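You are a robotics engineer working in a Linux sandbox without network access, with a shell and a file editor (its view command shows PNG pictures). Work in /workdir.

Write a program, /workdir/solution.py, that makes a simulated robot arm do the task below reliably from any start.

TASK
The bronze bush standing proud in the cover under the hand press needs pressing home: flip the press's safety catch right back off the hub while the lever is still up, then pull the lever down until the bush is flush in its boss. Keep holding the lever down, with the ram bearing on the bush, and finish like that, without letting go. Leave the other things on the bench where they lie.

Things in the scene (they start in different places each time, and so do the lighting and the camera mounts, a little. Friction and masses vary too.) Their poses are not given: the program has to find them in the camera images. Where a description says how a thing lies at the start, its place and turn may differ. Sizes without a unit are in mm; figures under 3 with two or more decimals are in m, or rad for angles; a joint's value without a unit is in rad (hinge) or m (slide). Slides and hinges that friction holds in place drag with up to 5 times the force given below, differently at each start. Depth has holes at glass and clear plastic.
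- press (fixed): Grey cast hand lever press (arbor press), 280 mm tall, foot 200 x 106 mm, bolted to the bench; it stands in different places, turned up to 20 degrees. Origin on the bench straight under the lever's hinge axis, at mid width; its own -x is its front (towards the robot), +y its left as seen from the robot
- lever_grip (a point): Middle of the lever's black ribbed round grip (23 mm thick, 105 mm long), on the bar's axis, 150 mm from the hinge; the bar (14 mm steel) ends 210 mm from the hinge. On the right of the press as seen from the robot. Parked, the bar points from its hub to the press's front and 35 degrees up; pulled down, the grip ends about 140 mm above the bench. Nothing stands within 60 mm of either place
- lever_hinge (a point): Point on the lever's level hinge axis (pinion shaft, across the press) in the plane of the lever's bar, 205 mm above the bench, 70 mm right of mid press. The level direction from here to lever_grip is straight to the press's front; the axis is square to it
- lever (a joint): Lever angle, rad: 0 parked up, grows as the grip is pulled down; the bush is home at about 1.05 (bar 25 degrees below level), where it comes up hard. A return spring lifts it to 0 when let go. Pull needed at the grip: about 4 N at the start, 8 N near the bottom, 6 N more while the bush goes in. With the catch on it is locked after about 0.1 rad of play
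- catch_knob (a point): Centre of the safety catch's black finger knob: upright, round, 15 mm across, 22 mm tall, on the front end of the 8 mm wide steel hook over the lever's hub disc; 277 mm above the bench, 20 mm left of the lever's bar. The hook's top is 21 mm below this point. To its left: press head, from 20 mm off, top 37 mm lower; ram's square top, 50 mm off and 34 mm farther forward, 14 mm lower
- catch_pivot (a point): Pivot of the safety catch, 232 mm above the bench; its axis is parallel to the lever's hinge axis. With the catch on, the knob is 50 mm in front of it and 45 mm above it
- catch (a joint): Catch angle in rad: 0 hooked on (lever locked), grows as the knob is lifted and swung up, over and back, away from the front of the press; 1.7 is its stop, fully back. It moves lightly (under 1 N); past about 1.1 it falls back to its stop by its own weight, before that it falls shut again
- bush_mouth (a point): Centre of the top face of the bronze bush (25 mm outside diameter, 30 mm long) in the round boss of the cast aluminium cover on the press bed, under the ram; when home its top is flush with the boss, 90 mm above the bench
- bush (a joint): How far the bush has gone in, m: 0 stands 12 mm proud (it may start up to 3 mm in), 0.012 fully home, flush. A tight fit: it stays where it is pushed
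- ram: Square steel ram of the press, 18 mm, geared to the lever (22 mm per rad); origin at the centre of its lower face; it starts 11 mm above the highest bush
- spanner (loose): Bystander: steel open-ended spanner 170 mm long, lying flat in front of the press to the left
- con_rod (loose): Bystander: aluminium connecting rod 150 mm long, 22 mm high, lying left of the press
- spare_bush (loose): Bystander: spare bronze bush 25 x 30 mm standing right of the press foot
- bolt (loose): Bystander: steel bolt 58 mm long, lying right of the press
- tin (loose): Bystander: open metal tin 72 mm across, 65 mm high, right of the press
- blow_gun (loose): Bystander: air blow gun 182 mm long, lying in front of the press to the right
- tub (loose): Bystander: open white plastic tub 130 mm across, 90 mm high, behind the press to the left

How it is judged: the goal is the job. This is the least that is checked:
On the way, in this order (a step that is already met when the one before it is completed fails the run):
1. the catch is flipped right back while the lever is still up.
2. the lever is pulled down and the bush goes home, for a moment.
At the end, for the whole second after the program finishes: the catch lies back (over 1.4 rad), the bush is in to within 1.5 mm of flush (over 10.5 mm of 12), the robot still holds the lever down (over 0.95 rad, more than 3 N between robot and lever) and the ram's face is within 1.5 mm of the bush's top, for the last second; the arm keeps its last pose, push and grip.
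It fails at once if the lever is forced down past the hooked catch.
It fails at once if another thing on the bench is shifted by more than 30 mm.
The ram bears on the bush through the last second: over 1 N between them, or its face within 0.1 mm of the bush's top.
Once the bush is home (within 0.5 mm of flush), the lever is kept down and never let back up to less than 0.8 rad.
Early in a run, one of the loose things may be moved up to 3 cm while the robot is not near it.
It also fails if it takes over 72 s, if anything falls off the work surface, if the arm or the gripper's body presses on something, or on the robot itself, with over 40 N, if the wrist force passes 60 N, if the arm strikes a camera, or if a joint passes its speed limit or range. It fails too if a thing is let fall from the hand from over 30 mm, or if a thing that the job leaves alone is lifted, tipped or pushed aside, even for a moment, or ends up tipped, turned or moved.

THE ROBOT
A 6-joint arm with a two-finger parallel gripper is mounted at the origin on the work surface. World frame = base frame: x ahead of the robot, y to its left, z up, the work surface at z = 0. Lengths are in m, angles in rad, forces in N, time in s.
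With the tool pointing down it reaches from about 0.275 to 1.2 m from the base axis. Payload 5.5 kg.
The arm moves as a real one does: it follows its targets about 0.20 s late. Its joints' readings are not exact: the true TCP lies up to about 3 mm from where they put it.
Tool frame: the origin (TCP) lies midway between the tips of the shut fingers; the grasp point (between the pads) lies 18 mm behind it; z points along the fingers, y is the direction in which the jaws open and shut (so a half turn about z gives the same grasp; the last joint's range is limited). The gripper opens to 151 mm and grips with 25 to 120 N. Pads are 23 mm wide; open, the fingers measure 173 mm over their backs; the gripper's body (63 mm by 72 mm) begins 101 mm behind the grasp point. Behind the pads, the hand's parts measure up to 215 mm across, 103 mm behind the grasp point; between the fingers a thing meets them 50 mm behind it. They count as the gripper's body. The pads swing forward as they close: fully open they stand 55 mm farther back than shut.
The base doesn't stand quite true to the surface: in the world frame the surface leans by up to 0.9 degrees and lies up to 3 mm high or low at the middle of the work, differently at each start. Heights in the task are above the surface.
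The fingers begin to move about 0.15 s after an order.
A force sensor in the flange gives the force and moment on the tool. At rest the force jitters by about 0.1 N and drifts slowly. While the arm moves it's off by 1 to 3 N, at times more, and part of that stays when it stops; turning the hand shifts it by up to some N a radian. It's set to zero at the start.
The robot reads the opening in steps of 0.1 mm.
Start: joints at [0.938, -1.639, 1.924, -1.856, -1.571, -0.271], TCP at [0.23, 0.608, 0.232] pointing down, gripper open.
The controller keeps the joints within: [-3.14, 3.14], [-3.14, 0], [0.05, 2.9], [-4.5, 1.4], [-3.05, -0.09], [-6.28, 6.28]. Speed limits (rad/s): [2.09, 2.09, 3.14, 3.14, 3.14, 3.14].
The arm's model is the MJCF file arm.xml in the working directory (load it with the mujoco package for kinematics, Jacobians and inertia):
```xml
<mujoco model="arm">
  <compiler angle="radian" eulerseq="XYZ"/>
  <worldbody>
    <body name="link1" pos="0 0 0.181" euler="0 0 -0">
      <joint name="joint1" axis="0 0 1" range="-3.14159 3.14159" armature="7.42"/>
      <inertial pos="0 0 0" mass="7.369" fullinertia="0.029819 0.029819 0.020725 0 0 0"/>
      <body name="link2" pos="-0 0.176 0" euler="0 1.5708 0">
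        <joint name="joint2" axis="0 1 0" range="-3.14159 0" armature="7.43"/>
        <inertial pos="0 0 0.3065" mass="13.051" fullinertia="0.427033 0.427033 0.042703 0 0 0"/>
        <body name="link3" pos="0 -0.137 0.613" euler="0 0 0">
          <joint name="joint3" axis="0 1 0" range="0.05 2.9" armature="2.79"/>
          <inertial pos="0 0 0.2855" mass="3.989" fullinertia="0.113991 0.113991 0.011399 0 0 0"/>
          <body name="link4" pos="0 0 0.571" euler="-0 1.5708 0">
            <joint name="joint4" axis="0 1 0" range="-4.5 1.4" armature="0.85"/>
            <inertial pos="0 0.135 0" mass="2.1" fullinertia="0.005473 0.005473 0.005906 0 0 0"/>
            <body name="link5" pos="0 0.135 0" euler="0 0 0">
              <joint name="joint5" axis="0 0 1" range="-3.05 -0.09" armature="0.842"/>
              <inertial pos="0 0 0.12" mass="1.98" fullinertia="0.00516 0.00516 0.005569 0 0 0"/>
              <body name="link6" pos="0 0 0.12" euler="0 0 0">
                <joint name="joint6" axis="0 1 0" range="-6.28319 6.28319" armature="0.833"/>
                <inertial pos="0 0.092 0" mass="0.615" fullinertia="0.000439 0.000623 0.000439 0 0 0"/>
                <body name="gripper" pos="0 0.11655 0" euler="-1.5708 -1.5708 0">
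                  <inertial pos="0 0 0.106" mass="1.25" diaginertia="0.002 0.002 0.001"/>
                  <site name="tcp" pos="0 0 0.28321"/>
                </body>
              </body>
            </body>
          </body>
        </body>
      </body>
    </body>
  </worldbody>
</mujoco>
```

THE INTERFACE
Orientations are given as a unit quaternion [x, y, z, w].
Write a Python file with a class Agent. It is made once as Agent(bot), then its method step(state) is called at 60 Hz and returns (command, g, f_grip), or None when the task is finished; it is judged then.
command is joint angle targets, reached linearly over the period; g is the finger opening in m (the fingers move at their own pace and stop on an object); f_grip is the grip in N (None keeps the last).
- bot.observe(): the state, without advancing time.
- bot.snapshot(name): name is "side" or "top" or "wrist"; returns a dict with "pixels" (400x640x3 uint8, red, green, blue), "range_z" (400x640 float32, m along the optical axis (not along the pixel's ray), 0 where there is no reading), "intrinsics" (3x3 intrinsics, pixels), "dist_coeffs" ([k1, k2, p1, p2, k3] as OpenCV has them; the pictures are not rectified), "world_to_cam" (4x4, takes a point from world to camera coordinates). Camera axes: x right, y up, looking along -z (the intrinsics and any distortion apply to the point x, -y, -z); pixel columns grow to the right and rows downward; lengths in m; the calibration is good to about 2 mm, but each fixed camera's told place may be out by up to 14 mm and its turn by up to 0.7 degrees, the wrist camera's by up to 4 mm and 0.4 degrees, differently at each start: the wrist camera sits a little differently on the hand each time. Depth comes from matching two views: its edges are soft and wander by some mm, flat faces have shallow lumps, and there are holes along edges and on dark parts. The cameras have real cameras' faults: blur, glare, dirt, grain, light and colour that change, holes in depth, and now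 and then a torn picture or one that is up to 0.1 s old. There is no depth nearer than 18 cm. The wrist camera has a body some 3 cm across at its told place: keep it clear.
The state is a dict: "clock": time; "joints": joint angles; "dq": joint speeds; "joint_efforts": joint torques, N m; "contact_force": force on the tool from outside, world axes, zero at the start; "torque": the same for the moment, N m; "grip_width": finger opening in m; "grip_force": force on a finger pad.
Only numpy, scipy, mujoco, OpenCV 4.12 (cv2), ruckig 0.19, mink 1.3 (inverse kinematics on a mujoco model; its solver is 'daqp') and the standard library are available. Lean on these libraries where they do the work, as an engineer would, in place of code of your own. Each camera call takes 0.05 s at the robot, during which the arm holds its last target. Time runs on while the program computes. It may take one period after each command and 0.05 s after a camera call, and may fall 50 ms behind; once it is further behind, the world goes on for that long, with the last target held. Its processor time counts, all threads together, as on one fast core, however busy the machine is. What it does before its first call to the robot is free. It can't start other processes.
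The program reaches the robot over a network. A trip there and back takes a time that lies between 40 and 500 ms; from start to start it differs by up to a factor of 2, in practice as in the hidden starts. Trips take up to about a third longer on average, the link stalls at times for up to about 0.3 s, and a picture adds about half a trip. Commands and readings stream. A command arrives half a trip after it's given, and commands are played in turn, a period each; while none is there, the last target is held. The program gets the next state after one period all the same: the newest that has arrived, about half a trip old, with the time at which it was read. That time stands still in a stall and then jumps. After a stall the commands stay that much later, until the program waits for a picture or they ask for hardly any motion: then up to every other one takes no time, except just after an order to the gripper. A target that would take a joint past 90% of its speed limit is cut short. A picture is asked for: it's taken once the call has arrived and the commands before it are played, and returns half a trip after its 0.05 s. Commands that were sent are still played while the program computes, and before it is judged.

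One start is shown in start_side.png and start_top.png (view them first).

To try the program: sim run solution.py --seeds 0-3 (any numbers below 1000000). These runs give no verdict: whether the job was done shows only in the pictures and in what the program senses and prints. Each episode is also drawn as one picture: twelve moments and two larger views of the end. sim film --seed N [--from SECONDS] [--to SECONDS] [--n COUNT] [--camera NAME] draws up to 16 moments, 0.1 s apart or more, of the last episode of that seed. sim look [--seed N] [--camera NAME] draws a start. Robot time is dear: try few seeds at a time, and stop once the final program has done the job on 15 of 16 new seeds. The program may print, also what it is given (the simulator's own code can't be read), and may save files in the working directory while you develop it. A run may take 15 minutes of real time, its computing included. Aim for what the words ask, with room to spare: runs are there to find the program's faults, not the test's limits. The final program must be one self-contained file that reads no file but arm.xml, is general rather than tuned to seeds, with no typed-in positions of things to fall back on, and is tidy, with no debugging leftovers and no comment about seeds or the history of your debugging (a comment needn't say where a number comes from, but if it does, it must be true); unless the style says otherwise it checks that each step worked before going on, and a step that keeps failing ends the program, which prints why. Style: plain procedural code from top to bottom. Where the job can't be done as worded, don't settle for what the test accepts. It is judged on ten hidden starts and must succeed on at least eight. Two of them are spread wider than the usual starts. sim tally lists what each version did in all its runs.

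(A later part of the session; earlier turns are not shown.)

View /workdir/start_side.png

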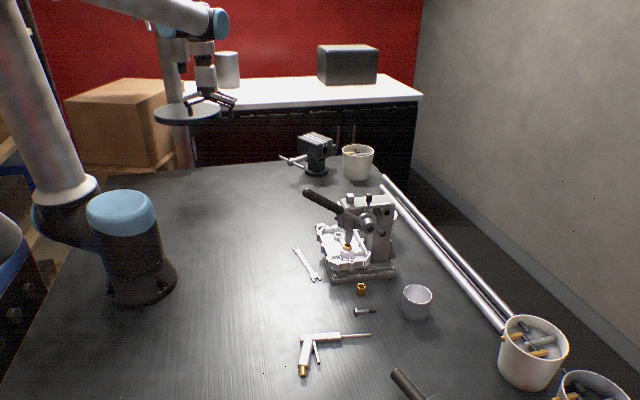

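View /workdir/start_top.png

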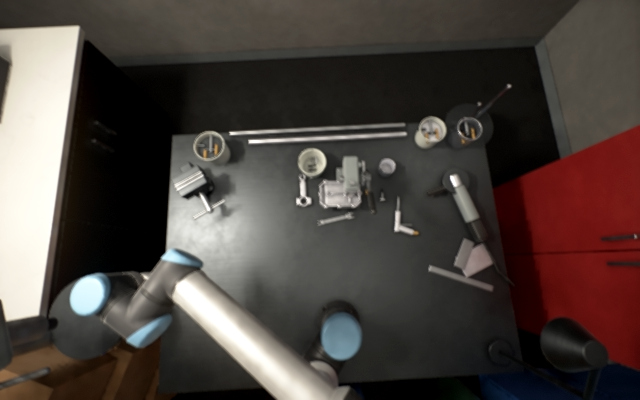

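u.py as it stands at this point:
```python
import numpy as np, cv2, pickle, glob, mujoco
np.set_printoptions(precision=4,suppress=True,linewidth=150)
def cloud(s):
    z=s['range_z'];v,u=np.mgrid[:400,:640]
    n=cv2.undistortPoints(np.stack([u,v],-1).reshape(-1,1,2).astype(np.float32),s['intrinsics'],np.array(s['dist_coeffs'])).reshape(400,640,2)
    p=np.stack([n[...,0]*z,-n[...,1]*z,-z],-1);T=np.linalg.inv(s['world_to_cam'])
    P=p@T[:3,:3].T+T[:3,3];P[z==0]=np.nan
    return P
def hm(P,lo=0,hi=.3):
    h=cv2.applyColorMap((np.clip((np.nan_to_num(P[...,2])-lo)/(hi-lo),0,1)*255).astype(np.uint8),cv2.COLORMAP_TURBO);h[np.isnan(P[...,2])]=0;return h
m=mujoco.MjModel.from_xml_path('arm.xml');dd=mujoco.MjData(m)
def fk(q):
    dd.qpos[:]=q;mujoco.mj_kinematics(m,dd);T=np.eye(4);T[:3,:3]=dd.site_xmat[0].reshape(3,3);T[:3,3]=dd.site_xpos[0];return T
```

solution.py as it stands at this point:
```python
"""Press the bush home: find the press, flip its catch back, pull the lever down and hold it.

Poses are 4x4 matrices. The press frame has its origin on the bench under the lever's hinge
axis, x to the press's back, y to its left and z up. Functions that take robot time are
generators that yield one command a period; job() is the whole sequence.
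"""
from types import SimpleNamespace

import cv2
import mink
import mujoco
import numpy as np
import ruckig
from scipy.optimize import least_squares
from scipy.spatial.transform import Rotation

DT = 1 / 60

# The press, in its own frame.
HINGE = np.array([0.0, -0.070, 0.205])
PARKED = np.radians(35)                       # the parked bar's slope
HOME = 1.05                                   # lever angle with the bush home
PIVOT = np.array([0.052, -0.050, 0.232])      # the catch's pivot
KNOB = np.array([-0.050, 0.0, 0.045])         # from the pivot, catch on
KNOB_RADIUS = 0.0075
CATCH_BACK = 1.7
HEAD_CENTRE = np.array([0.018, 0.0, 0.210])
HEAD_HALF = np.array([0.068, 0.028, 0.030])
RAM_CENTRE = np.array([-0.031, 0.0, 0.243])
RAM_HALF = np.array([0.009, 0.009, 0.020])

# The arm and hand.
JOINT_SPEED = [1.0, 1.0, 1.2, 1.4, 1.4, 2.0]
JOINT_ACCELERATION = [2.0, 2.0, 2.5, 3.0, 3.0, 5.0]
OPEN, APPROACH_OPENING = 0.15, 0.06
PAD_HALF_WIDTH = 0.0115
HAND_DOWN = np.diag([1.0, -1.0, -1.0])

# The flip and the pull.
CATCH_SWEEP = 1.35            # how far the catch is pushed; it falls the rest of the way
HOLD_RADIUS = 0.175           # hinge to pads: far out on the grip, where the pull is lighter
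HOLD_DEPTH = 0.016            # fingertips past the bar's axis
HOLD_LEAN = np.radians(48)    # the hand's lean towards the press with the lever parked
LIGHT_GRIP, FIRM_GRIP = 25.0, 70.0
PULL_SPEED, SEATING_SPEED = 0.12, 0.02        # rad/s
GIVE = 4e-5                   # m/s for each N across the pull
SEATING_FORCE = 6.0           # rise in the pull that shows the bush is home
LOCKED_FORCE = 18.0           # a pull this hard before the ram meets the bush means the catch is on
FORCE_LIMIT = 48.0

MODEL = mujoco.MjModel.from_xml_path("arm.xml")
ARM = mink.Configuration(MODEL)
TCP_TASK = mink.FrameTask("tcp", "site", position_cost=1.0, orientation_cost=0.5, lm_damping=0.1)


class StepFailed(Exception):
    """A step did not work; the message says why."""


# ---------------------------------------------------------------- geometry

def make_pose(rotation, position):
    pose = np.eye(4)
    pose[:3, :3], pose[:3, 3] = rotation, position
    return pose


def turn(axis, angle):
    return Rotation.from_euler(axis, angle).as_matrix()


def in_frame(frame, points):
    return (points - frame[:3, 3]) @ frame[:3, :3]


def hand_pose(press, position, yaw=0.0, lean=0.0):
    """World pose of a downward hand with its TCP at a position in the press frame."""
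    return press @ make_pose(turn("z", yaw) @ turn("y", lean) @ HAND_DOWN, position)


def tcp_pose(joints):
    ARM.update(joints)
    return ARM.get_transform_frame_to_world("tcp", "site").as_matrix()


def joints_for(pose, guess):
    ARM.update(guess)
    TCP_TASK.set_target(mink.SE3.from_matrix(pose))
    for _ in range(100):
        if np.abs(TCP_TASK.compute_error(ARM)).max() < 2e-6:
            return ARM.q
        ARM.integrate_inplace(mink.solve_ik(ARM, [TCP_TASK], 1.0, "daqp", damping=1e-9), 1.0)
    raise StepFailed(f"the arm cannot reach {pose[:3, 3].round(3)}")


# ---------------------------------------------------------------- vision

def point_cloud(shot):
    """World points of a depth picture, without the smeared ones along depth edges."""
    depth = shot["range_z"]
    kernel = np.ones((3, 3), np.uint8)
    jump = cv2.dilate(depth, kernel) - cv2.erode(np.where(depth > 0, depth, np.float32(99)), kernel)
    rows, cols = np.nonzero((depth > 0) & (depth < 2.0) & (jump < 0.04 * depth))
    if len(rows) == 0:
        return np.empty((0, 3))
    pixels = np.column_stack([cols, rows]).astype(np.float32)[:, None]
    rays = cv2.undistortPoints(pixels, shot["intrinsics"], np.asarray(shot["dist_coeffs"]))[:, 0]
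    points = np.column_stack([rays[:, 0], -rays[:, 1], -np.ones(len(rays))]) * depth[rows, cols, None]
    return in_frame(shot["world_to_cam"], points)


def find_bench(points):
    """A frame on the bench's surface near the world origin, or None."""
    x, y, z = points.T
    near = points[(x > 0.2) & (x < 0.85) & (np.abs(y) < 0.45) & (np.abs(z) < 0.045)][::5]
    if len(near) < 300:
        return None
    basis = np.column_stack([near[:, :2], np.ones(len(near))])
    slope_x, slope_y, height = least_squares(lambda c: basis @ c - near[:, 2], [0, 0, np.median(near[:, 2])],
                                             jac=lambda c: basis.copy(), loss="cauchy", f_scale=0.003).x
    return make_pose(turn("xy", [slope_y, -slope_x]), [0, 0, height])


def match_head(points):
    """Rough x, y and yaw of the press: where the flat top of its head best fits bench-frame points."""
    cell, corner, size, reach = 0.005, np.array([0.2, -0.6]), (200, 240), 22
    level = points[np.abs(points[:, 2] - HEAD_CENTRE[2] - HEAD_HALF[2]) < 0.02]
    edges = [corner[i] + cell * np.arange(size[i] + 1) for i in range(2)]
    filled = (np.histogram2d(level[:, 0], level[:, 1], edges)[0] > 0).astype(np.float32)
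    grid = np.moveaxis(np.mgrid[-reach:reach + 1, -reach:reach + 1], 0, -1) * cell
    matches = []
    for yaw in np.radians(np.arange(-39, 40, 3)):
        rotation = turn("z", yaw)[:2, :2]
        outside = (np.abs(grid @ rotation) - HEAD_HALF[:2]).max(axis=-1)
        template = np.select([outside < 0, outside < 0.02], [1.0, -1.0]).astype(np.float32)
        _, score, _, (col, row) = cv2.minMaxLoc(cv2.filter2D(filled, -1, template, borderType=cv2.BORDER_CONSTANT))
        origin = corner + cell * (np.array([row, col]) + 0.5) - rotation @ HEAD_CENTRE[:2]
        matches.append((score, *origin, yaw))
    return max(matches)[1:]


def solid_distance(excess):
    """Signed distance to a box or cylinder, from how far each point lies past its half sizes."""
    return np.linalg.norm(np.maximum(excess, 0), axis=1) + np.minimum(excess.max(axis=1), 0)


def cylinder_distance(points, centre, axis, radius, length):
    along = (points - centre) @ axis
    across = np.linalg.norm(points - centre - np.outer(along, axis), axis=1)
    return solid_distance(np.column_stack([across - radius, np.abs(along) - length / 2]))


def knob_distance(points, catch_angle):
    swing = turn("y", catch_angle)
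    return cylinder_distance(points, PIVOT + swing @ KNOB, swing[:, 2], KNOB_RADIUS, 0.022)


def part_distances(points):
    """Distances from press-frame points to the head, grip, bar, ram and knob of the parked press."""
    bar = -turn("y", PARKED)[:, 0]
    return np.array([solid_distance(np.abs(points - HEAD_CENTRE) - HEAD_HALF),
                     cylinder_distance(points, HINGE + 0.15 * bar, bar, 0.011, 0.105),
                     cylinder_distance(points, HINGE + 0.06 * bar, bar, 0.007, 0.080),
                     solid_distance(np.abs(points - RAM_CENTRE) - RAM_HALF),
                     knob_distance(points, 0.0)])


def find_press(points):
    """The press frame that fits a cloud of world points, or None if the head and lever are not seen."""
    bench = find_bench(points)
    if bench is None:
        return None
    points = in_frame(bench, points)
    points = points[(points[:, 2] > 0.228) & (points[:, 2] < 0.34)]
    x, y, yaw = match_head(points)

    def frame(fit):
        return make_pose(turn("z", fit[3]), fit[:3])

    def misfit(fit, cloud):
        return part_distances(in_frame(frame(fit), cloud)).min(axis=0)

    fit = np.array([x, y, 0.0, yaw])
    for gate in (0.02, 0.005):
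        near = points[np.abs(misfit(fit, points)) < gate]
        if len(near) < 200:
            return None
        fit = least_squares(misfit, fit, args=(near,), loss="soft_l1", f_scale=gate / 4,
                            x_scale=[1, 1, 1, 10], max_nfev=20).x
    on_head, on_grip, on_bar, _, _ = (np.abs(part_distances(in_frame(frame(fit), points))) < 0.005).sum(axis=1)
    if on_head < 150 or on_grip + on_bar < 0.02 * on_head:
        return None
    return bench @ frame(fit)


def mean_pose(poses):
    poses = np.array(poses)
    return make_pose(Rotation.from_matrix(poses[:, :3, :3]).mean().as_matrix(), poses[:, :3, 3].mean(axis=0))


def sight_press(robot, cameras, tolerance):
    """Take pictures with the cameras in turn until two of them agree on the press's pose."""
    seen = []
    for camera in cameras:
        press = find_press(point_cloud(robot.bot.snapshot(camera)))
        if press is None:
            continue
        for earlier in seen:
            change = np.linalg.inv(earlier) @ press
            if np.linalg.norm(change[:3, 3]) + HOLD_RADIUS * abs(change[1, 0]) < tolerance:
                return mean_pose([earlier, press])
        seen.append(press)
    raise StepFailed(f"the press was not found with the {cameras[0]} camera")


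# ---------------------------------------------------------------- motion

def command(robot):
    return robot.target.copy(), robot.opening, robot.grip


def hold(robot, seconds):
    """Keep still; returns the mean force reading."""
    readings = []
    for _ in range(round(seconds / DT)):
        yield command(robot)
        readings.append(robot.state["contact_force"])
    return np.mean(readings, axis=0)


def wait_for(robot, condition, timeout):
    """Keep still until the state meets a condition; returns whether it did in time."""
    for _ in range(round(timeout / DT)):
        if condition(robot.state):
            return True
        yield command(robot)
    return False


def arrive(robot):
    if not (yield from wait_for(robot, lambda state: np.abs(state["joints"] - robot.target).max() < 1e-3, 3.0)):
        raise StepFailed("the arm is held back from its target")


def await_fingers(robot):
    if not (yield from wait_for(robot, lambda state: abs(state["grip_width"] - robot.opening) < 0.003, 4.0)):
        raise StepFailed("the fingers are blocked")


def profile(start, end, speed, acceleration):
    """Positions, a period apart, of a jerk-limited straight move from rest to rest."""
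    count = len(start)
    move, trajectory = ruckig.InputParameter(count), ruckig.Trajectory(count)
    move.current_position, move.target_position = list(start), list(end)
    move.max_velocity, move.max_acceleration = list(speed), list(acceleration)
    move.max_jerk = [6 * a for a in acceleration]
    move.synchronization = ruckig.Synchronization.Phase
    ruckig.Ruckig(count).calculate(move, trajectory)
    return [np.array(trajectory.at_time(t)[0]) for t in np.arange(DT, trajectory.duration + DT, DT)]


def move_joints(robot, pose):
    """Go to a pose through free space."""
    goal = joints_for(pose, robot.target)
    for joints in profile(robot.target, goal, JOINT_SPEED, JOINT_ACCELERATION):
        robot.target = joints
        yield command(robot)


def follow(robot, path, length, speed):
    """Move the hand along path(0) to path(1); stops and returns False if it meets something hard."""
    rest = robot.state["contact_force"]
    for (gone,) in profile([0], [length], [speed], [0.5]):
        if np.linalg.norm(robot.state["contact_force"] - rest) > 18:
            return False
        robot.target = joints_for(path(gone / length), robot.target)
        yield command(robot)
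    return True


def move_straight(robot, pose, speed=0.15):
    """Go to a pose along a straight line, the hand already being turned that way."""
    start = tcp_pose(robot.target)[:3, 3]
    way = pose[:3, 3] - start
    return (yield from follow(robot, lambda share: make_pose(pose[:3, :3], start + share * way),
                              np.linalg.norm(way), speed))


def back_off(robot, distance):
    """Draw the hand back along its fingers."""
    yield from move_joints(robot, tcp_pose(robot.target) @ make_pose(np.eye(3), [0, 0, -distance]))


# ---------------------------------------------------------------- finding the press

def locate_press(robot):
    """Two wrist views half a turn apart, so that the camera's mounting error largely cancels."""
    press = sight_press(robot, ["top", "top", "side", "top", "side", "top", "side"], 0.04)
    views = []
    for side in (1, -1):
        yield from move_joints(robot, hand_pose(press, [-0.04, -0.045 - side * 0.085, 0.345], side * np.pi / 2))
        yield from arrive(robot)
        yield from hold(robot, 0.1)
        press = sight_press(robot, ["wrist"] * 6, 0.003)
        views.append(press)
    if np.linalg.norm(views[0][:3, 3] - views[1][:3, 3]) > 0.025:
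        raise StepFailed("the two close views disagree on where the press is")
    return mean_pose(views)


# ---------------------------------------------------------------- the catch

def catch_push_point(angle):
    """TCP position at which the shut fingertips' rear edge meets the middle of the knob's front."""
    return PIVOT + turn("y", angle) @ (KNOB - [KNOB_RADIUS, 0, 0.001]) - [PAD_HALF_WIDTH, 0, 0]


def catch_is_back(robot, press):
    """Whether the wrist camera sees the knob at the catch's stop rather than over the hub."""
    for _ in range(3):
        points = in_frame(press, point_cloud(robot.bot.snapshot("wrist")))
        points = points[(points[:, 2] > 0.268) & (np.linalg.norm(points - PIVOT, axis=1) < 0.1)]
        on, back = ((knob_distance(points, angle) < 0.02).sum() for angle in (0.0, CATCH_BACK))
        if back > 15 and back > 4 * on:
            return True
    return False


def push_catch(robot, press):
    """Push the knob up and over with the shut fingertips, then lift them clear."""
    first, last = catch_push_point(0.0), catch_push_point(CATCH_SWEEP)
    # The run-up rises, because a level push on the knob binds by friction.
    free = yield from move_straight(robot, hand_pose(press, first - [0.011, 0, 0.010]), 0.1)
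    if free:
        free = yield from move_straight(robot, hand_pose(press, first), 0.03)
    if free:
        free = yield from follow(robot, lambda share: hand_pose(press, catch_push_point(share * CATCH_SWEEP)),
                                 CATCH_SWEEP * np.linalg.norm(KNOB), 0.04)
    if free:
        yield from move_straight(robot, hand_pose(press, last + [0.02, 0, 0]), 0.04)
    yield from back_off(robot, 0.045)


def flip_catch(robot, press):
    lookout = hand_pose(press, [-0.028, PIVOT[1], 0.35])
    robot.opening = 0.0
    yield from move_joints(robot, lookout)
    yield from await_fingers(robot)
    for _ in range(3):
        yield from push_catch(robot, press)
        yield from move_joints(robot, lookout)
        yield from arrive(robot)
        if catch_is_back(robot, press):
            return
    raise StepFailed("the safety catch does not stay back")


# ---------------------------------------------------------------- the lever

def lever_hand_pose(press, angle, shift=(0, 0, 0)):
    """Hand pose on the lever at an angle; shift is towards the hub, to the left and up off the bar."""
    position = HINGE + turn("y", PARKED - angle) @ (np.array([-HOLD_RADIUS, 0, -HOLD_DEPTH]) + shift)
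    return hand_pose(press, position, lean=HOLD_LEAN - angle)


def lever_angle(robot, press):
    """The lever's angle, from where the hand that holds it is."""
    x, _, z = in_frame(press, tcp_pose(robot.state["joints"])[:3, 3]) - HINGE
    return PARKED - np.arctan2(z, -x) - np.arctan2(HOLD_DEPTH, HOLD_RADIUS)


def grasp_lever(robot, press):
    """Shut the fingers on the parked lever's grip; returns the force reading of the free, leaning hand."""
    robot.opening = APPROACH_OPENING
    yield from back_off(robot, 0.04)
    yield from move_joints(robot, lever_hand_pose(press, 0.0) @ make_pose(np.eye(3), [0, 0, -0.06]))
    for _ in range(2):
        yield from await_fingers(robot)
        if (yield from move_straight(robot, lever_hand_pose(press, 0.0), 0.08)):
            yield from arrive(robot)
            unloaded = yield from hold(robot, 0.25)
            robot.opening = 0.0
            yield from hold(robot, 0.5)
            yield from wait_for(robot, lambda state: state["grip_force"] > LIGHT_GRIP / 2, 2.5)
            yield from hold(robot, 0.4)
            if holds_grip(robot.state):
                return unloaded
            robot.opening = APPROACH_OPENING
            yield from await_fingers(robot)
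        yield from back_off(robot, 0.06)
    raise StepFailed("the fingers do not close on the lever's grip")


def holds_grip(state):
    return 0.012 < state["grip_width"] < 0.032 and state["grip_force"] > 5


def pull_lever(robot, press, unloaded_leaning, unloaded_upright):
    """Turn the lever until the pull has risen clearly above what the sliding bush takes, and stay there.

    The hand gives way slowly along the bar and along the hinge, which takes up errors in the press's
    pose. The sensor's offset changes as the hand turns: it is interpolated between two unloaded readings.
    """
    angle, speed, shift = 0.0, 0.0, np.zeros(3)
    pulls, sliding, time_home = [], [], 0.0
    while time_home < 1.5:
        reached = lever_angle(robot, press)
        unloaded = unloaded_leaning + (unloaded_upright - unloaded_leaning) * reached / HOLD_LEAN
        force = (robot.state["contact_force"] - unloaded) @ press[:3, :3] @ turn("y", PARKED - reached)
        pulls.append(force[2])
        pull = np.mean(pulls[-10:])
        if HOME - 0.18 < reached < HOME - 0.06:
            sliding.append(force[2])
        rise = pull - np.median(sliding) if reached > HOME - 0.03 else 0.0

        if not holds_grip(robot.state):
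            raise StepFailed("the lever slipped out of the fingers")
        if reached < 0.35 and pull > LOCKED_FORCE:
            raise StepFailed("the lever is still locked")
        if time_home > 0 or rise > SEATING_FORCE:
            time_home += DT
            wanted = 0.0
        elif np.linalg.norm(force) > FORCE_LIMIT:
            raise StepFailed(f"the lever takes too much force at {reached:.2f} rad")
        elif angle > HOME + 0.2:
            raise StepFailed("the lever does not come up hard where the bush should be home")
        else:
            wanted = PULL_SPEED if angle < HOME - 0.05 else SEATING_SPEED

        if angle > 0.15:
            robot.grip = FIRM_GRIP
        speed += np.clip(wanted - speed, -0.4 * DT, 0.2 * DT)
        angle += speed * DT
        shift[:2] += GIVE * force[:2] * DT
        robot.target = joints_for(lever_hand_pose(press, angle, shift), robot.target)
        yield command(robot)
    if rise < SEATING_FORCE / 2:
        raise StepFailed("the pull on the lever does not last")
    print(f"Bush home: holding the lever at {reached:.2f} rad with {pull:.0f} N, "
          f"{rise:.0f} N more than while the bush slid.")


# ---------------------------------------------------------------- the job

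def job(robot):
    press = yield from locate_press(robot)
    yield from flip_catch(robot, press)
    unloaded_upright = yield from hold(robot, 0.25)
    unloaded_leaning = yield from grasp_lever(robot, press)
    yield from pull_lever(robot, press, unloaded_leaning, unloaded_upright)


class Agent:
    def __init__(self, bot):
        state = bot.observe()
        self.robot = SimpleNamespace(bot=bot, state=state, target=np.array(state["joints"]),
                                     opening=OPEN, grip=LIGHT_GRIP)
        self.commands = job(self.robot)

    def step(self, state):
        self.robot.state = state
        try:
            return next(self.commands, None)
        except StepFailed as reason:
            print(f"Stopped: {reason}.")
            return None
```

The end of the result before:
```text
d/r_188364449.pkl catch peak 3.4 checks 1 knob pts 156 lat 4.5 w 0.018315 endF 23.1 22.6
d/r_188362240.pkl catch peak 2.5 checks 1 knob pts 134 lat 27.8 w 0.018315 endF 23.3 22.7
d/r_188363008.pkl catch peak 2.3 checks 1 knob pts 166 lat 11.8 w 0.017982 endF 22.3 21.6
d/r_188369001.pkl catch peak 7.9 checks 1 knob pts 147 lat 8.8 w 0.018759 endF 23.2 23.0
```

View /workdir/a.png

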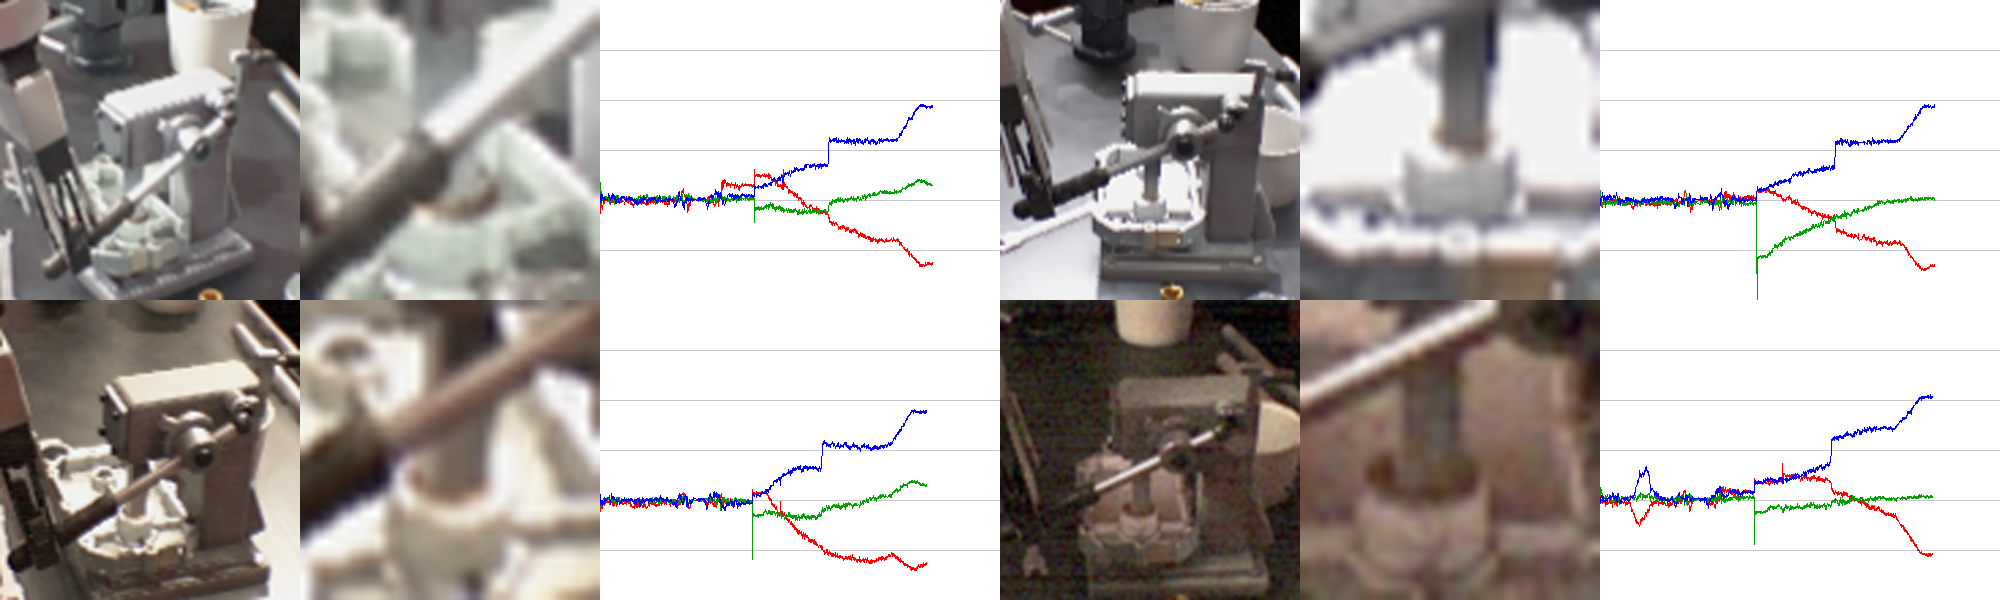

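```bash
cd /workdir; python - <<'E'
s=open('solution.py').read()
def rep(a,b):
    global s
    assert s.count(a)==1,a
    s=s.replace(a,b)
rep('''    """TCP position at which the shut fingertips' rear edge meets the middle of the knob's front."""
    return PIVOT + turn("y", angle) @ (KNOB - [KNOB_RADIUS, 0, 0.001]) - [PAD_HALF_WIDTH, 0, 0]
''','''    """TCP position at which the shut fingertips' rear edge meets the knob's front.

    The contact creeps up the knob as the catch opens, so that friction cannot wedge it against the pivot.
    """
    height = np.interp(angle, [0.0, 0.7], [-0.003, 0.001])
    return PIVOT + turn("y", angle) @ (KNOB + [-KNOB_RADIUS, 0, height]) - [PAD_HALF_WIDTH, 0, 0]
''')
rep("[0.011, 0, 0.010]","[0.009, 0, 0.012]")
rep('''    for _ in range(3):
        yield from push_catch(robot, press)
''','''    for lift in (0.0, 0.004, -0.004):
        yield from push_catch(robot, press @ make_pose(np.eye(3), [0, 0, lift]))
''')
rep('''def flip_catch(robot, press):
''','''def flip_catch(robot, press):
    """Push the catch over and look whether it lies back; if not, try a little higher, then lower."""
''')
rep('''            robot.opening = 0.0
            yield from hold(robot, 0.5)
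''','''            for opening in np.linspace(0.036, 0.0, round(1.8 / DT)):
                robot.opening = opening
                yield command(robot)
''')
rep("Shut the fingers on the parked","Shut the fingers slowly on the parked")
rep("lever's grip; returns the force reading of the free, leaning hand","lever's grip; returns the unloaded force reading there")
open('solution.py','w').write(s)
E
cat solution.py tail.py > dev.py; (sim run dev.py --seeds 2;sim run dev.py --seeds 4) | grep -v fit | tee o.txt; python v.py $(grep -o 'd/r_[0-9]*.pkl' o.txt)
```

View /workdir/a.png

```text
seed 2: ran (39.9 s, 1.62 s of it while the program computed)
  peaks (forces smoothed over 0.04 s; joint_speed as a share of its limit): {'wrist_N': 22.91, 'joint_speed': 0.63}
  printed:
    Bush home: holding the lever at 1.07 rad with 22 N, 9 N more than while the bush slid.
    d/r_188573994.pkl [('top', 0.2), ('top', 0.8), ('wrist', 4.0), ('wrist', 4.8), ('wrist', 8.5), ('wrist', 9.1), ('wrist', 18.4), ('wrist', 38.1), ('side', 38.5)]
seed 2 drawn, picture: /workdir/pics/film_9_2.png
1 run
seed 4: ran (39.82 s, 1.8 s of it while the program computed)
  peaks (forces smoothed over 0.04 s; joint_speed as a share of its limit): {'wrist_N': 22.99, 'joint_speed': 0.63}
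  printed:
    Bush home: holding the lever at 1.07 rad with 23 N, 9 N more than while the bush slid.
    d/r_188609501.pkl [('top', 0.2), ('top', 0.7), ('wrist', 4.3), ('wrist', 5.0), ('wrist', 8.8), ('wrist', 9.4), ('wrist', 18.6), ('wrist', 38.0), ('side', 38.4)]
seed 4 drawn, picture: /workdir/pics/film_10_4.png
1 run
d/r_188573994.pkl catch peak 2.8 checks 1 knob pts 135 lat 13.4 w 0.018315 endF 23.2 22.7
d/r_188609501.pkl catch peak 2.6 checks 1 knob pts 147 lat 2.8 w 0.018759 endF 22.9 22.6
```

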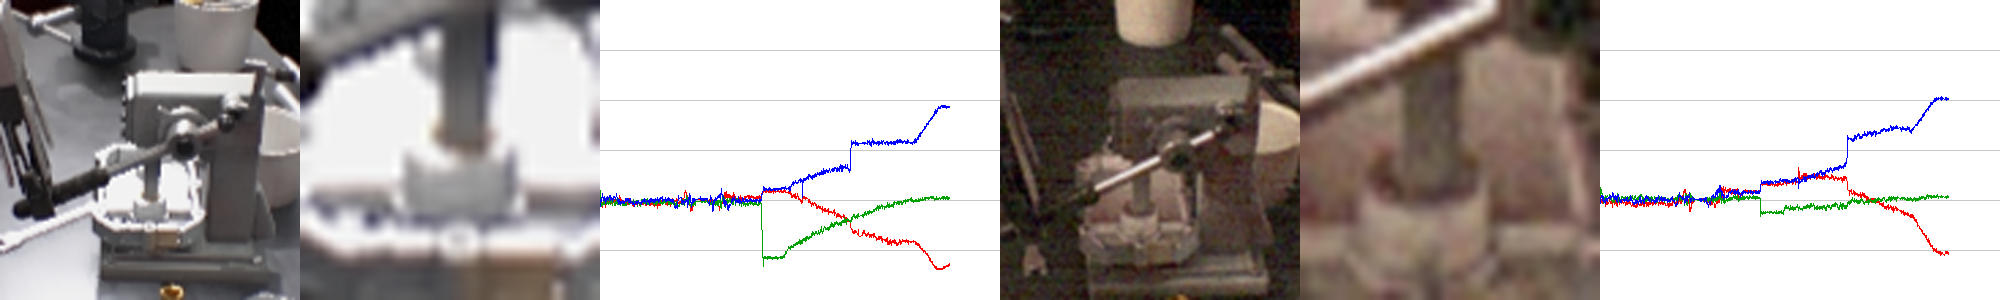

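```bash
cd /workdir; cat > t2.py <<'E'
from u import *
import solution as S,itertools
q0=np.array([0.938, -1.639, 1.924, -1.856, -1.571, -0.271]);Q=[];cl=[]
for x,y,yaw in itertools.product((.5,.6,.75),(-.25,-.1,.07,.22),(-.55,0,.55)):
    p=S.make_pose(S.turn('z',yaw),[x,y,0]);q=q0
    try:
        for i,T in enumerate([S.hand_pose(p,[-0.04,-0.045-s*0.085,0.345],s*np.pi/2) for s in (1,-1)]+[S.hand_pose(p,[-.028,-.05,.39]),S.lever_hand_pose(p,0)@S.make_pose(np.eye(3),[0,0,-.06])]+[S.lever_hand_pose(p,a) for a in np.linspace(0,1.12,20)]):
            n=S.joints_for(T,q)
            if i in(0,3):
                w,b=((.086,.055) if i==0 else (.04,.006))
                pts=np.array([(fk(q+(n-q)*t)@[a,u*w,-b,1])[:3] for t in np.linspace(0,1,60) for u in (-1,0,1) for a in (-.012,.012)])
                cl.append((i,S.part_distances(S.in_frame(p,pts)).min()))
            q=n;Q.append(q)
    except S.StepFailed as e:print(x,y,yaw,i,e)
Q=np.array(Q);cl=np.array(cl);print(Q.min(0),Q.max(0),cl[cl[:,0]==0,1].min(),cl[cl[:,0]==3,1].min())
rng=np.random.default_rng(0)
for f in sorted(glob.glob('d/r_*'))[:5]:
    sh,_=pickle.load(open(f,'rb'))
    for i in (0,2,4):
        P=S.point_cloud(sh[i][2]);p=S.find_press(P);e=[]
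        for k in range(5):
            R=S.turn('z',rng.uniform(-.55,.55)-np.arctan2(p[1,0],p[0,0]));M=S.make_pose(R,np.r_[rng.uniform(.5,.72),rng.uniform(-.22,.2),p[2,3]]-R@p[:3,3])
            r=S.find_press(P@R.T+M[:3,3]);e.append(np.nan if r is None else np.linalg.norm((r-M@p)[:3,3])*1e3)
        print(sh[i][0],np.round(e,1))
E
python t2.py
```

```text
0.5 -0.25 -0.55 2 the arm cannot reach [ 0.45  -0.278  0.39 ]
0.5 -0.25 0.55 2 the arm cannot reach [ 0.502 -0.307  0.39 ]
0.5 -0.1 -0.55 2 the arm cannot reach [ 0.45  -0.128  0.39 ]
0.5 -0.1 0 2 the arm cannot reach [ 0.472 -0.15   0.39 ]
0.5 0.07 0.55 2 the arm cannot reach [0.502 0.013 0.39 ]
0.6 -0.25 -0.55 2 the arm cannot reach [ 0.55  -0.278  0.39 ]
0.6 -0.25 0 2 the arm cannot reach [ 0.572 -0.3    0.39 ]
0.6 -0.1 0 2 the arm cannot reach [ 0.572 -0.15   0.39 ]
0.6 -0.1 0.55 2 the arm cannot reach [ 0.602 -0.157  0.39 ]
0.6 0.07 0 2 the arm cannot reach [0.572 0.02  0.39 ]
0.6 0.07 0.55 2 the arm cannot reach [0.602 0.013 0.39 ]
0.75 -0.25 -0.55 2 the arm cannot reach [ 0.7   -0.278  0.39 ]
0.75 -0.25 0 2 the arm cannot reach [ 0.722 -0.3    0.39 ]
0.75 -0.25 0.55 2 the arm cannot reach [ 0.752 -0.307  0.39 ]
0.75 -0.1 0 2 the arm cannot reach [ 0.722 -0.15   0.39 ]
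0.75 -0.1 0.55 2 the arm cannot reach [ 0.752 -0.157  0.39 ]
0.75 0.07 0.55 2 the arm cannot reach [0.752 0.013 0.39 ]
[-1.3674 -2.5719  1.0804 -2.4695 -2.2806 -6.1039] [ 0.405  -1.0377  2.6523 -0.7942 -1.2469  2.3186] 0.05004306813902518 0.03435514840043752
top [1.4 0.3 1.  1.3 0.5]
wrist [0.3 0.2 0.2 0.1 0.2]
wrist [0.1 0.1 0.2 0.1 0.1]
top [1.1 0.8 1.3 1.1 1.9]
wrist [0.5 0.4 0.2 0.1 0.1]
wrist [0.3 0.4 0.1 0.1 0.3]
top [0.5 0.3 0.3 0.6 0.6]
wrist [0.1 0.1 0.3 0.1 0.2]
wrist [0.1 0.2 0.5 0.1 0.1]
top [0.1 0.3 0.3 0.3 0.2]
wrist [0.2 0.1 0.3 0.4 0.1]
wrist [0.5 0.2 0.3 0.3 0.3]
top [2.2 2.5 1.  1.1 0.8]
wrist [0.5 0.4 0.2 0.1 0.1]
wrist [0.1 0.2 0.2 0.1 0.6]
```

```bash
cd /workdir; python - <<'E'
s=open('solution.py').read()
def rep(a,b):
    global s
    assert s.count(a)==1,a
    s=s.replace(a,b)
rep('''    """Go to a pose through free space."""
    goal = joints_for(pose, robot.target)
''','''    """Go to a pose through free space, with the last joint as near the middle of its range as it can be."""
    goal = joints_for(pose, np.append(robot.target[:5], 0.0))
''')
open('solution.py','w').write(s)
E
sed -i 's/n=S.joints_for(T,q)/n=S.joints_for(T,np.append(q[:5],0) if i<4 else q)/; /^rng/,$d' t2.py; python t2.py; cat solution.py
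```

```text
[-1.3674 -2.5719  1.0568 -2.4705 -2.313  -3.0099] [ 0.405  -1.0214  2.6638 -0.7819 -1.2469  2.3186] 0.050043067940222265 0.03423580727407638
"""Press the bush home: find the press, flip its catch back, pull the lever down and hold it.

Poses are 4x4 matrices. The press frame has its origin on the bench under the lever's hinge
axis, x to the press's back, y to its left and z up. Functions that take robot time are
generators that yield one command a period; job() is the whole sequence.
"""
from types import SimpleNamespace

import cv2
import mink
import mujoco
import numpy as np
import ruckig
from scipy.optimize import least_squares
from scipy.spatial.transform import Rotation

DT = 1 / 60

# The press, in its own frame.
HINGE = np.array([0.0, -0.070, 0.205])
PARKED = np.radians(35)                       # the parked bar's slope
HOME = 1.05                                   # lever angle with the bush home
PIVOT = np.array([0.052, -0.050, 0.232])      # the catch's pivot
KNOB = np.array([-0.050, 0.0, 0.045])         # from the pivot, catch on
KNOB_RADIUS = 0.0075
CATCH_BACK = 1.7
HEAD_CENTRE = np.array([0.018, 0.0, 0.210])
HEAD_HALF = np.array([0.068, 0.028, 0.030])
RAM_CENTRE = np.array([-0.031, 0.0, 0.243])
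RAM_HALF = np.array([0.009, 0.009, 0.020])

# The arm and hand.
JOINT_SPEED = [1.0, 1.0, 1.2, 1.4, 1.4, 2.0]
JOINT_ACCELERATION = [2.0, 2.0, 2.5, 3.0, 3.0, 5.0]
OPEN, APPROACH_OPENING = 0.15, 0.06
PAD_HALF_WIDTH = 0.0115
HAND_DOWN = np.diag([1.0, -1.0, -1.0])

# The flip and the pull.
CATCH_SWEEP = 1.35            # how far the catch is pushed; it falls the rest of the way
HOLD_RADIUS = 0.175           # hinge to pads: far out on the grip, where the pull is lighter
HOLD_DEPTH = 0.016            # fingertips past the bar's axis
HOLD_LEAN = np.radians(48)    # the hand's lean towards the press with the lever parked
LIGHT_GRIP, FIRM_GRIP = 25.0, 70.0
PULL_SPEED, SEATING_SPEED = 0.12, 0.02        # rad/s
GIVE = 4e-5                   # m/s for each N across the pull
SEATING_FORCE = 6.0           # rise in the pull that shows the bush is home
LOCKED_FORCE = 18.0           # a pull this hard before the ram meets the bush means the catch is on
FORCE_LIMIT = 48.0

MODEL = mujoco.MjModel.from_xml_path("arm.xml")
ARM = mink.Configuration(MODEL)
TCP_TASK = mink.FrameTask("tcp", "site", position_cost=1.0, orientation_cost=0.5, lm_damping=0.1)


class StepFailed(Exception):
    """A step did not work; the message says why."""


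# ---------------------------------------------------------------- geometry

def make_pose(rotation, position):
    pose = np.eye(4)
    pose[:3, :3], pose[:3, 3] = rotation, position
    return pose


def turn(axis, angle):
    return Rotation.from_euler(axis, angle).as_matrix()


def in_frame(frame, points):
    return (points - frame[:3, 3]) @ frame[:3, :3]


def hand_pose(press, position, yaw=0.0, lean=0.0):
    """World pose of a downward hand with its TCP at a position in the press frame."""
    return press @ make_pose(turn("z", yaw) @ turn("y", lean) @ HAND_DOWN, position)


def tcp_pose(joints):
    ARM.update(joints)
    return ARM.get_transform_frame_to_world("tcp", "site").as_matrix()


def joints_for(pose, guess):
    ARM.update(guess)
    TCP_TASK.set_target(mink.SE3.from_matrix(pose))
    for _ in range(100):
        if np.abs(TCP_TASK.compute_error(ARM)).max() < 2e-6:
            return ARM.q
        ARM.integrate_inplace(mink.solve_ik(ARM, [TCP_TASK], 1.0, "daqp", damping=1e-9), 1.0)
    raise StepFailed(f"the arm cannot reach {pose[:3, 3].round(3)}")


# ---------------------------------------------------------------- vision

def point_cloud(shot):
    """World points of a depth picture, without the smeared ones along depth edges."""
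    depth = shot["range_z"]
    kernel = np.ones((3, 3), np.uint8)
    jump = cv2.dilate(depth, kernel) - cv2.erode(np.where(depth > 0, depth, np.float32(99)), kernel)
    rows, cols = np.nonzero((depth > 0) & (depth < 2.0) & (jump < 0.04 * depth))
    if len(rows) == 0:
        return np.empty((0, 3))
    pixels = np.column_stack([cols, rows]).astype(np.float32)[:, None]
    rays = cv2.undistortPoints(pixels, shot["intrinsics"], np.asarray(shot["dist_coeffs"]))[:, 0]
    points = np.column_stack([rays[:, 0], -rays[:, 1], -np.ones(len(rays))]) * depth[rows, cols, None]
    return in_frame(shot["world_to_cam"], points)


def find_bench(points):
    """A frame on the bench's surface near the world origin, or None."""
    x, y, z = points.T
    near = points[(x > 0.2) & (x < 0.85) & (np.abs(y) < 0.45) & (np.abs(z) < 0.045)][::5]
    if len(near) < 300:
        return None
    basis = np.column_stack([near[:, :2], np.ones(len(near))])
    slope_x, slope_y, height = least_squares(lambda c: basis @ c - near[:, 2], [0, 0, np.median(near[:, 2])],
                                             jac=lambda c: basis.copy(), loss="cauchy", f_scale=0.003).x
    return make_pose(turn("xy", [slope_y, -slope_x]), [0, 0, height])


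def match_head(points):
    """Rough x, y and yaw of the press: where the flat top of its head best fits bench-frame points."""
    cell, corner, size, reach = 0.005, np.array([0.2, -0.6]), (200, 240), 22
    level = points[np.abs(points[:, 2] - HEAD_CENTRE[2] - HEAD_HALF[2]) < 0.02]
    edges = [corner[i] + cell * np.arange(size[i] + 1) for i in range(2)]
    filled = (np.histogram2d(level[:, 0], level[:, 1], edges)[0] > 0).astype(np.float32)
    grid = np.moveaxis(np.mgrid[-reach:reach + 1, -reach:reach + 1], 0, -1) * cell
    matches = []
    for yaw in np.radians(np.arange(-39, 40, 3)):
        rotation = turn("z", yaw)[:2, :2]
        outside = (np.abs(grid @ rotation) - HEAD_HALF[:2]).max(axis=-1)
        template = np.select([outside < 0, outside < 0.02], [1.0, -1.0]).astype(np.float32)
        _, score, _, (col, row) = cv2.minMaxLoc(cv2.filter2D(filled, -1, template, borderType=cv2.BORDER_CONSTANT))
        origin = corner + cell * (np.array([row, col]) + 0.5) - rotation @ HEAD_CENTRE[:2]
        matches.append((score, *origin, yaw))
    return max(matches)[1:]


def solid_distance(excess):
    """Signed distance to a box or cylinder, from how far each point lies past its half sizes."""
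    return np.linalg.norm(np.maximum(excess, 0), axis=1) + np.minimum(excess.max(axis=1), 0)


def cylinder_distance(points, centre, axis, radius, length):
    along = (points - centre) @ axis
    across = np.linalg.norm(points - centre - np.outer(along, axis), axis=1)
    return solid_distance(np.column_stack([across - radius, np.abs(along) - length / 2]))


def knob_distance(points, catch_angle):
    swing = turn("y", catch_angle)
    return cylinder_distance(points, PIVOT + swing @ KNOB, swing[:, 2], KNOB_RADIUS, 0.022)


def part_distances(points):
    """Distances from press-frame points to the head, grip, bar, ram and knob of the parked press."""
    bar = -turn("y", PARKED)[:, 0]
    return np.array([solid_distance(np.abs(points - HEAD_CENTRE) - HEAD_HALF),
                     cylinder_distance(points, HINGE + 0.15 * bar, bar, 0.011, 0.105),
                     cylinder_distance(points, HINGE + 0.06 * bar, bar, 0.007, 0.080),
                     solid_distance(np.abs(points - RAM_CENTRE) - RAM_HALF),
                     knob_distance(points, 0.0)])


def find_press(points):
    """The press frame that fits a cloud of world points, or None if the head and lever are not seen."""
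    bench = find_bench(points)
    if bench is None:
        return None
    points = in_frame(bench, points)
    points = points[(points[:, 2] > 0.228) & (points[:, 2] < 0.34)]
    x, y, yaw = match_head(points)

    def frame(fit):
        return make_pose(turn("z", fit[3]), fit[:3])

    def misfit(fit, cloud):
        return part_distances(in_frame(frame(fit), cloud)).min(axis=0)

    fit = np.array([x, y, 0.0, yaw])
    for gate in (0.02, 0.005):
        near = points[np.abs(misfit(fit, points)) < gate]
        if len(near) < 200:
            return None
        fit = least_squares(misfit, fit, args=(near,), loss="soft_l1", f_scale=gate / 4,
                            x_scale=[1, 1, 1, 10], max_nfev=20).x
    on_head, on_grip, on_bar, _, _ = (np.abs(part_distances(in_frame(frame(fit), points))) < 0.005).sum(axis=1)
    if on_head < 150 or on_grip + on_bar < 0.02 * on_head:
        return None
    return bench @ frame(fit)


def mean_pose(poses):
    poses = np.array(poses)
    return make_pose(Rotation.from_matrix(poses[:, :3, :3]).mean().as_matrix(), poses[:, :3, 3].mean(axis=0))


def sight_press(robot, cameras, tolerance):
    """Take pictures with the cameras in turn until two of them agree on the press's pose."""
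    seen = []
    for camera in cameras:
        press = find_press(point_cloud(robot.bot.snapshot(camera)))
        if press is None:
            continue
        for earlier in seen:
            change = np.linalg.inv(earlier) @ press
            if np.linalg.norm(change[:3, 3]) + HOLD_RADIUS * abs(change[1, 0]) < tolerance:
                return mean_pose([earlier, press])
        seen.append(press)
    raise StepFailed(f"the press was not found with the {cameras[0]} camera")


# ---------------------------------------------------------------- motion

def command(robot):
    return robot.target.copy(), robot.opening, robot.grip


def hold(robot, seconds):
    """Keep still; returns the mean force reading."""
    readings = []
    for _ in range(round(seconds / DT)):
        yield command(robot)
        readings.append(robot.state["contact_force"])
    return np.mean(readings, axis=0)


def wait_for(robot, condition, timeout):
    """Keep still until the state meets a condition; returns whether it did in time."""
    for _ in range(round(timeout / DT)):
        if condition(robot.state):
            return True
        yield command(robot)
    return False


def arrive(robot):
    if not (yield from wait_for(robot, lambda state: np.abs(state["joints"] - robot.target).max() < 1e-3, 3.0)):
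        raise StepFailed("the arm is held back from its target")


def await_fingers(robot):
    if not (yield from wait_for(robot, lambda state: abs(state["grip_width"] - robot.opening) < 0.003, 4.0)):
        raise StepFailed("the fingers are blocked")


def profile(start, end, speed, acceleration):
    """Positions, a period apart, of a jerk-limited straight move from rest to rest."""
    count = len(start)
    move, trajectory = ruckig.InputParameter(count), ruckig.Trajectory(count)
    move.current_position, move.target_position = list(start), list(end)
    move.max_velocity, move.max_acceleration = list(speed), list(acceleration)
    move.max_jerk = [6 * a for a in acceleration]
    move.synchronization = ruckig.Synchronization.Phase
    ruckig.Ruckig(count).calculate(move, trajectory)
    return [np.array(trajectory.at_time(t)[0]) for t in np.arange(DT, trajectory.duration + DT, DT)]


def move_joints(robot, pose):
    """Go to a pose through free space, with the last joint as near the middle of its range as it can be."""
    goal = joints_for(pose, np.append(robot.target[:5], 0.0))
    for joints in profile(robot.target, goal, JOINT_SPEED, JOINT_ACCELERATION):
        robot.target = joints
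        yield command(robot)


def follow(robot, path, length, speed):
    """Move the hand along path(0) to path(1); stops and returns False if it meets something hard."""
    rest = robot.state["contact_force"]
    for (gone,) in profile([0], [length], [speed], [0.5]):
        if np.linalg.norm(robot.state["contact_force"] - rest) > 18:
            return False
        robot.target = joints_for(path(gone / length), robot.target)
        yield command(robot)
    return True


def move_straight(robot, pose, speed=0.15):
    """Go to a pose along a straight line, the hand already being turned that way."""
    start = tcp_pose(robot.target)[:3, 3]
    way = pose[:3, 3] - start
    return (yield from follow(robot, lambda share: make_pose(pose[:3, :3], start + share * way),
                              np.linalg.norm(way), speed))


def back_off(robot, distance):
    """Draw the hand back along its fingers."""
    yield from move_joints(robot, tcp_pose(robot.target) @ make_pose(np.eye(3), [0, 0, -distance]))


# ---------------------------------------------------------------- finding the press

def locate_press(robot):
    """Two wrist views half a turn apart, so that the camera's mounting error largely cancels."""
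    press = sight_press(robot, ["top", "top", "side", "top", "side", "top", "side"], 0.04)
    views = []
    for side in (1, -1):
        yield from move_joints(robot, hand_pose(press, [-0.04, -0.045 - side * 0.085, 0.345], side * np.pi / 2))
        yield from arrive(robot)
        yield from hold(robot, 0.1)
        press = sight_press(robot, ["wrist"] * 6, 0.003)
        views.append(press)
    if np.linalg.norm(views[0][:3, 3] - views[1][:3, 3]) > 0.025:
        raise StepFailed("the two close views disagree on where the press is")
    return mean_pose(views)


# ---------------------------------------------------------------- the catch

def catch_push_point(angle):
    """TCP position at which the shut fingertips' rear edge meets the knob's front.

    The contact creeps up the knob as the catch opens, so that friction cannot wedge it against the pivot.
    """
    height = np.interp(angle, [0.0, 0.7], [-0.003, 0.001])
    return PIVOT + turn("y", angle) @ (KNOB + [-KNOB_RADIUS, 0, height]) - [PAD_HALF_WIDTH, 0, 0]


def catch_is_back(robot, press):
    """Whether the wrist camera sees the knob at the catch's stop rather than over the hub."""
    for _ in range(3):
        points = in_frame(press, point_cloud(robot.bot.snapshot("wrist")))
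        points = points[(points[:, 2] > 0.268) & (np.linalg.norm(points - PIVOT, axis=1) < 0.1)]
        on, back = ((knob_distance(points, angle) < 0.02).sum() for angle in (0.0, CATCH_BACK))
        if back > 15 and back > 4 * on:
            return True
    return False


def push_catch(robot, press):
    """Push the knob up and over with the shut fingertips, then lift them clear."""
    first, last = catch_push_point(0.0), catch_push_point(CATCH_SWEEP)
    # The run-up rises, because a level push on the knob binds by friction.
    free = yield from move_straight(robot, hand_pose(press, first - [0.009, 0, 0.012]), 0.1)
    if free:
        free = yield from move_straight(robot, hand_pose(press, first), 0.03)
    if free:
        free = yield from follow(robot, lambda share: hand_pose(press, catch_push_point(share * CATCH_SWEEP)),
                                 CATCH_SWEEP * np.linalg.norm(KNOB), 0.04)
    if free:
        yield from move_straight(robot, hand_pose(press, last + [0.02, 0, 0]), 0.04)
    yield from back_off(robot, 0.045)


def flip_catch(robot, press):
    """Push the catch over and look whether it lies back; if not, try a little higher, then lower."""
    lookout = hand_pose(press, [-0.028, PIVOT[1], 0.35])
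    robot.opening = 0.0
    yield from move_joints(robot, lookout)
    yield from await_fingers(robot)
    for lift in (0.0, 0.004, -0.004):
        yield from push_catch(robot, press @ make_pose(np.eye(3), [0, 0, lift]))
        yield from move_joints(robot, lookout)
        yield from arrive(robot)
        if catch_is_back(robot, press):
            return
    raise StepFailed("the safety catch does not stay back")


# ---------------------------------------------------------------- the lever

def lever_hand_pose(press, angle, shift=(0, 0, 0)):
    """Hand pose on the lever at an angle; shift is towards the hub, to the left and up off the bar."""
    position = HINGE + turn("y", PARKED - angle) @ (np.array([-HOLD_RADIUS, 0, -HOLD_DEPTH]) + shift)
    return hand_pose(press, position, lean=HOLD_LEAN - angle)


def lever_angle(robot, press):
    """The lever's angle, from where the hand that holds it is."""
    x, _, z = in_frame(press, tcp_pose(robot.state["joints"])[:3, 3]) - HINGE
    return PARKED - np.arctan2(z, -x) - np.arctan2(HOLD_DEPTH, HOLD_RADIUS)


def grasp_lever(robot, press):
    """Shut the fingers slowly on the parked lever's grip; returns the unloaded force reading there."""
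    robot.opening = APPROACH_OPENING
    yield from back_off(robot, 0.04)
    yield from move_joints(robot, lever_hand_pose(press, 0.0) @ make_pose(np.eye(3), [0, 0, -0.06]))
    for _ in range(2):
        yield from await_fingers(robot)
        if (yield from move_straight(robot, lever_hand_pose(press, 0.0), 0.08)):
            yield from arrive(robot)
            unloaded = yield from hold(robot, 0.25)
            for opening in np.linspace(0.036, 0.0, round(1.8 / DT)):
                robot.opening = opening
                yield command(robot)
            yield from wait_for(robot, lambda state: state["grip_force"] > LIGHT_GRIP / 2, 2.5)
            yield from hold(robot, 0.4)
            if holds_grip(robot.state):
                return unloaded
            robot.opening = APPROACH_OPENING
            yield from await_fingers(robot)
        yield from back_off(robot, 0.06)
    raise StepFailed("the fingers do not close on the lever's grip")


def holds_grip(state):
    return 0.012 < state["grip_width"] < 0.032 and state["grip_force"] > 5


def pull_lever(robot, press, unloaded_leaning, unloaded_upright):
    """Turn the lever until the pull has risen clearly above what the sliding bush takes, and stay there.

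    The hand gives way slowly along the bar and along the hinge, which takes up errors in the press's
    pose. The sensor's offset changes as the hand turns: it is interpolated between two unloaded readings.
    """
    angle, speed, shift = 0.0, 0.0, np.zeros(3)
    pulls, sliding, time_home = [], [], 0.0
    while time_home < 1.5:
        reached = lever_angle(robot, press)
        unloaded = unloaded_leaning + (unloaded_upright - unloaded_leaning) * reached / HOLD_LEAN
        force = (robot.state["contact_force"] - unloaded) @ press[:3, :3] @ turn("y", PARKED - reached)
        pulls.append(force[2])
        pull = np.mean(pulls[-10:])
        if HOME - 0.18 < reached < HOME - 0.06:
            sliding.append(force[2])
        rise = pull - np.median(sliding) if reached > HOME - 0.03 else 0.0

        if not holds_grip(robot.state):
            raise StepFailed("the lever slipped out of the fingers")
        if reached < 0.35 and pull > LOCKED_FORCE:
            raise StepFailed("the lever is still locked")
        if time_home > 0 or rise > SEATING_FORCE:
            time_home += DT
            wanted = 0.0
        elif np.linalg.norm(force) > FORCE_LIMIT:
            raise StepFailed(f"the lever takes too much force at {reached:.2f} rad")
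        elif angle > HOME + 0.2:
            raise StepFailed("the lever does not come up hard where the bush should be home")
        else:
            wanted = PULL_SPEED if angle < HOME - 0.05 else SEATING_SPEED

        if angle > 0.15:
            robot.grip = FIRM_GRIP
        speed += np.clip(wanted - speed, -0.4 * DT, 0.2 * DT)
        angle += speed * DT
        shift[:2] += GIVE * force[:2] * DT
        robot.target = joints_for(lever_hand_pose(press, angle, shift), robot.target)
        yield command(robot)
    if rise < SEATING_FORCE / 2:
        raise StepFailed("the pull on the lever does not last")
    print(f"Bush home: holding the lever at {reached:.2f} rad with {pull:.0f} N, "
          f"{rise:.0f} N more than while the bush slid.")


# ---------------------------------------------------------------- the job

def job(robot):
    press = yield from locate_press(robot)
    yield from flip_catch(robot, press)
    unloaded_upright = yield from hold(robot, 0.25)
    unloaded_leaning = yield from grasp_lever(robot, press)
    yield from pull_lever(robot, press, unloaded_leaning, unloaded_upright)


class Agent:
    def __init__(self, bot):
        state = bot.observe()
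        self.robot = SimpleNamespace(bot=bot, state=state, target=np.array(state["joints"]),
                                     opening=OPEN, grip=LIGHT_GRIP)
        self.commands = job(self.robot)

    def step(self, state):
        self.robot.state = state
        try:
            return next(self.commands, None)
        except StepFailed as reason:
            print(f"Stopped: {reason}.")
            return None
```

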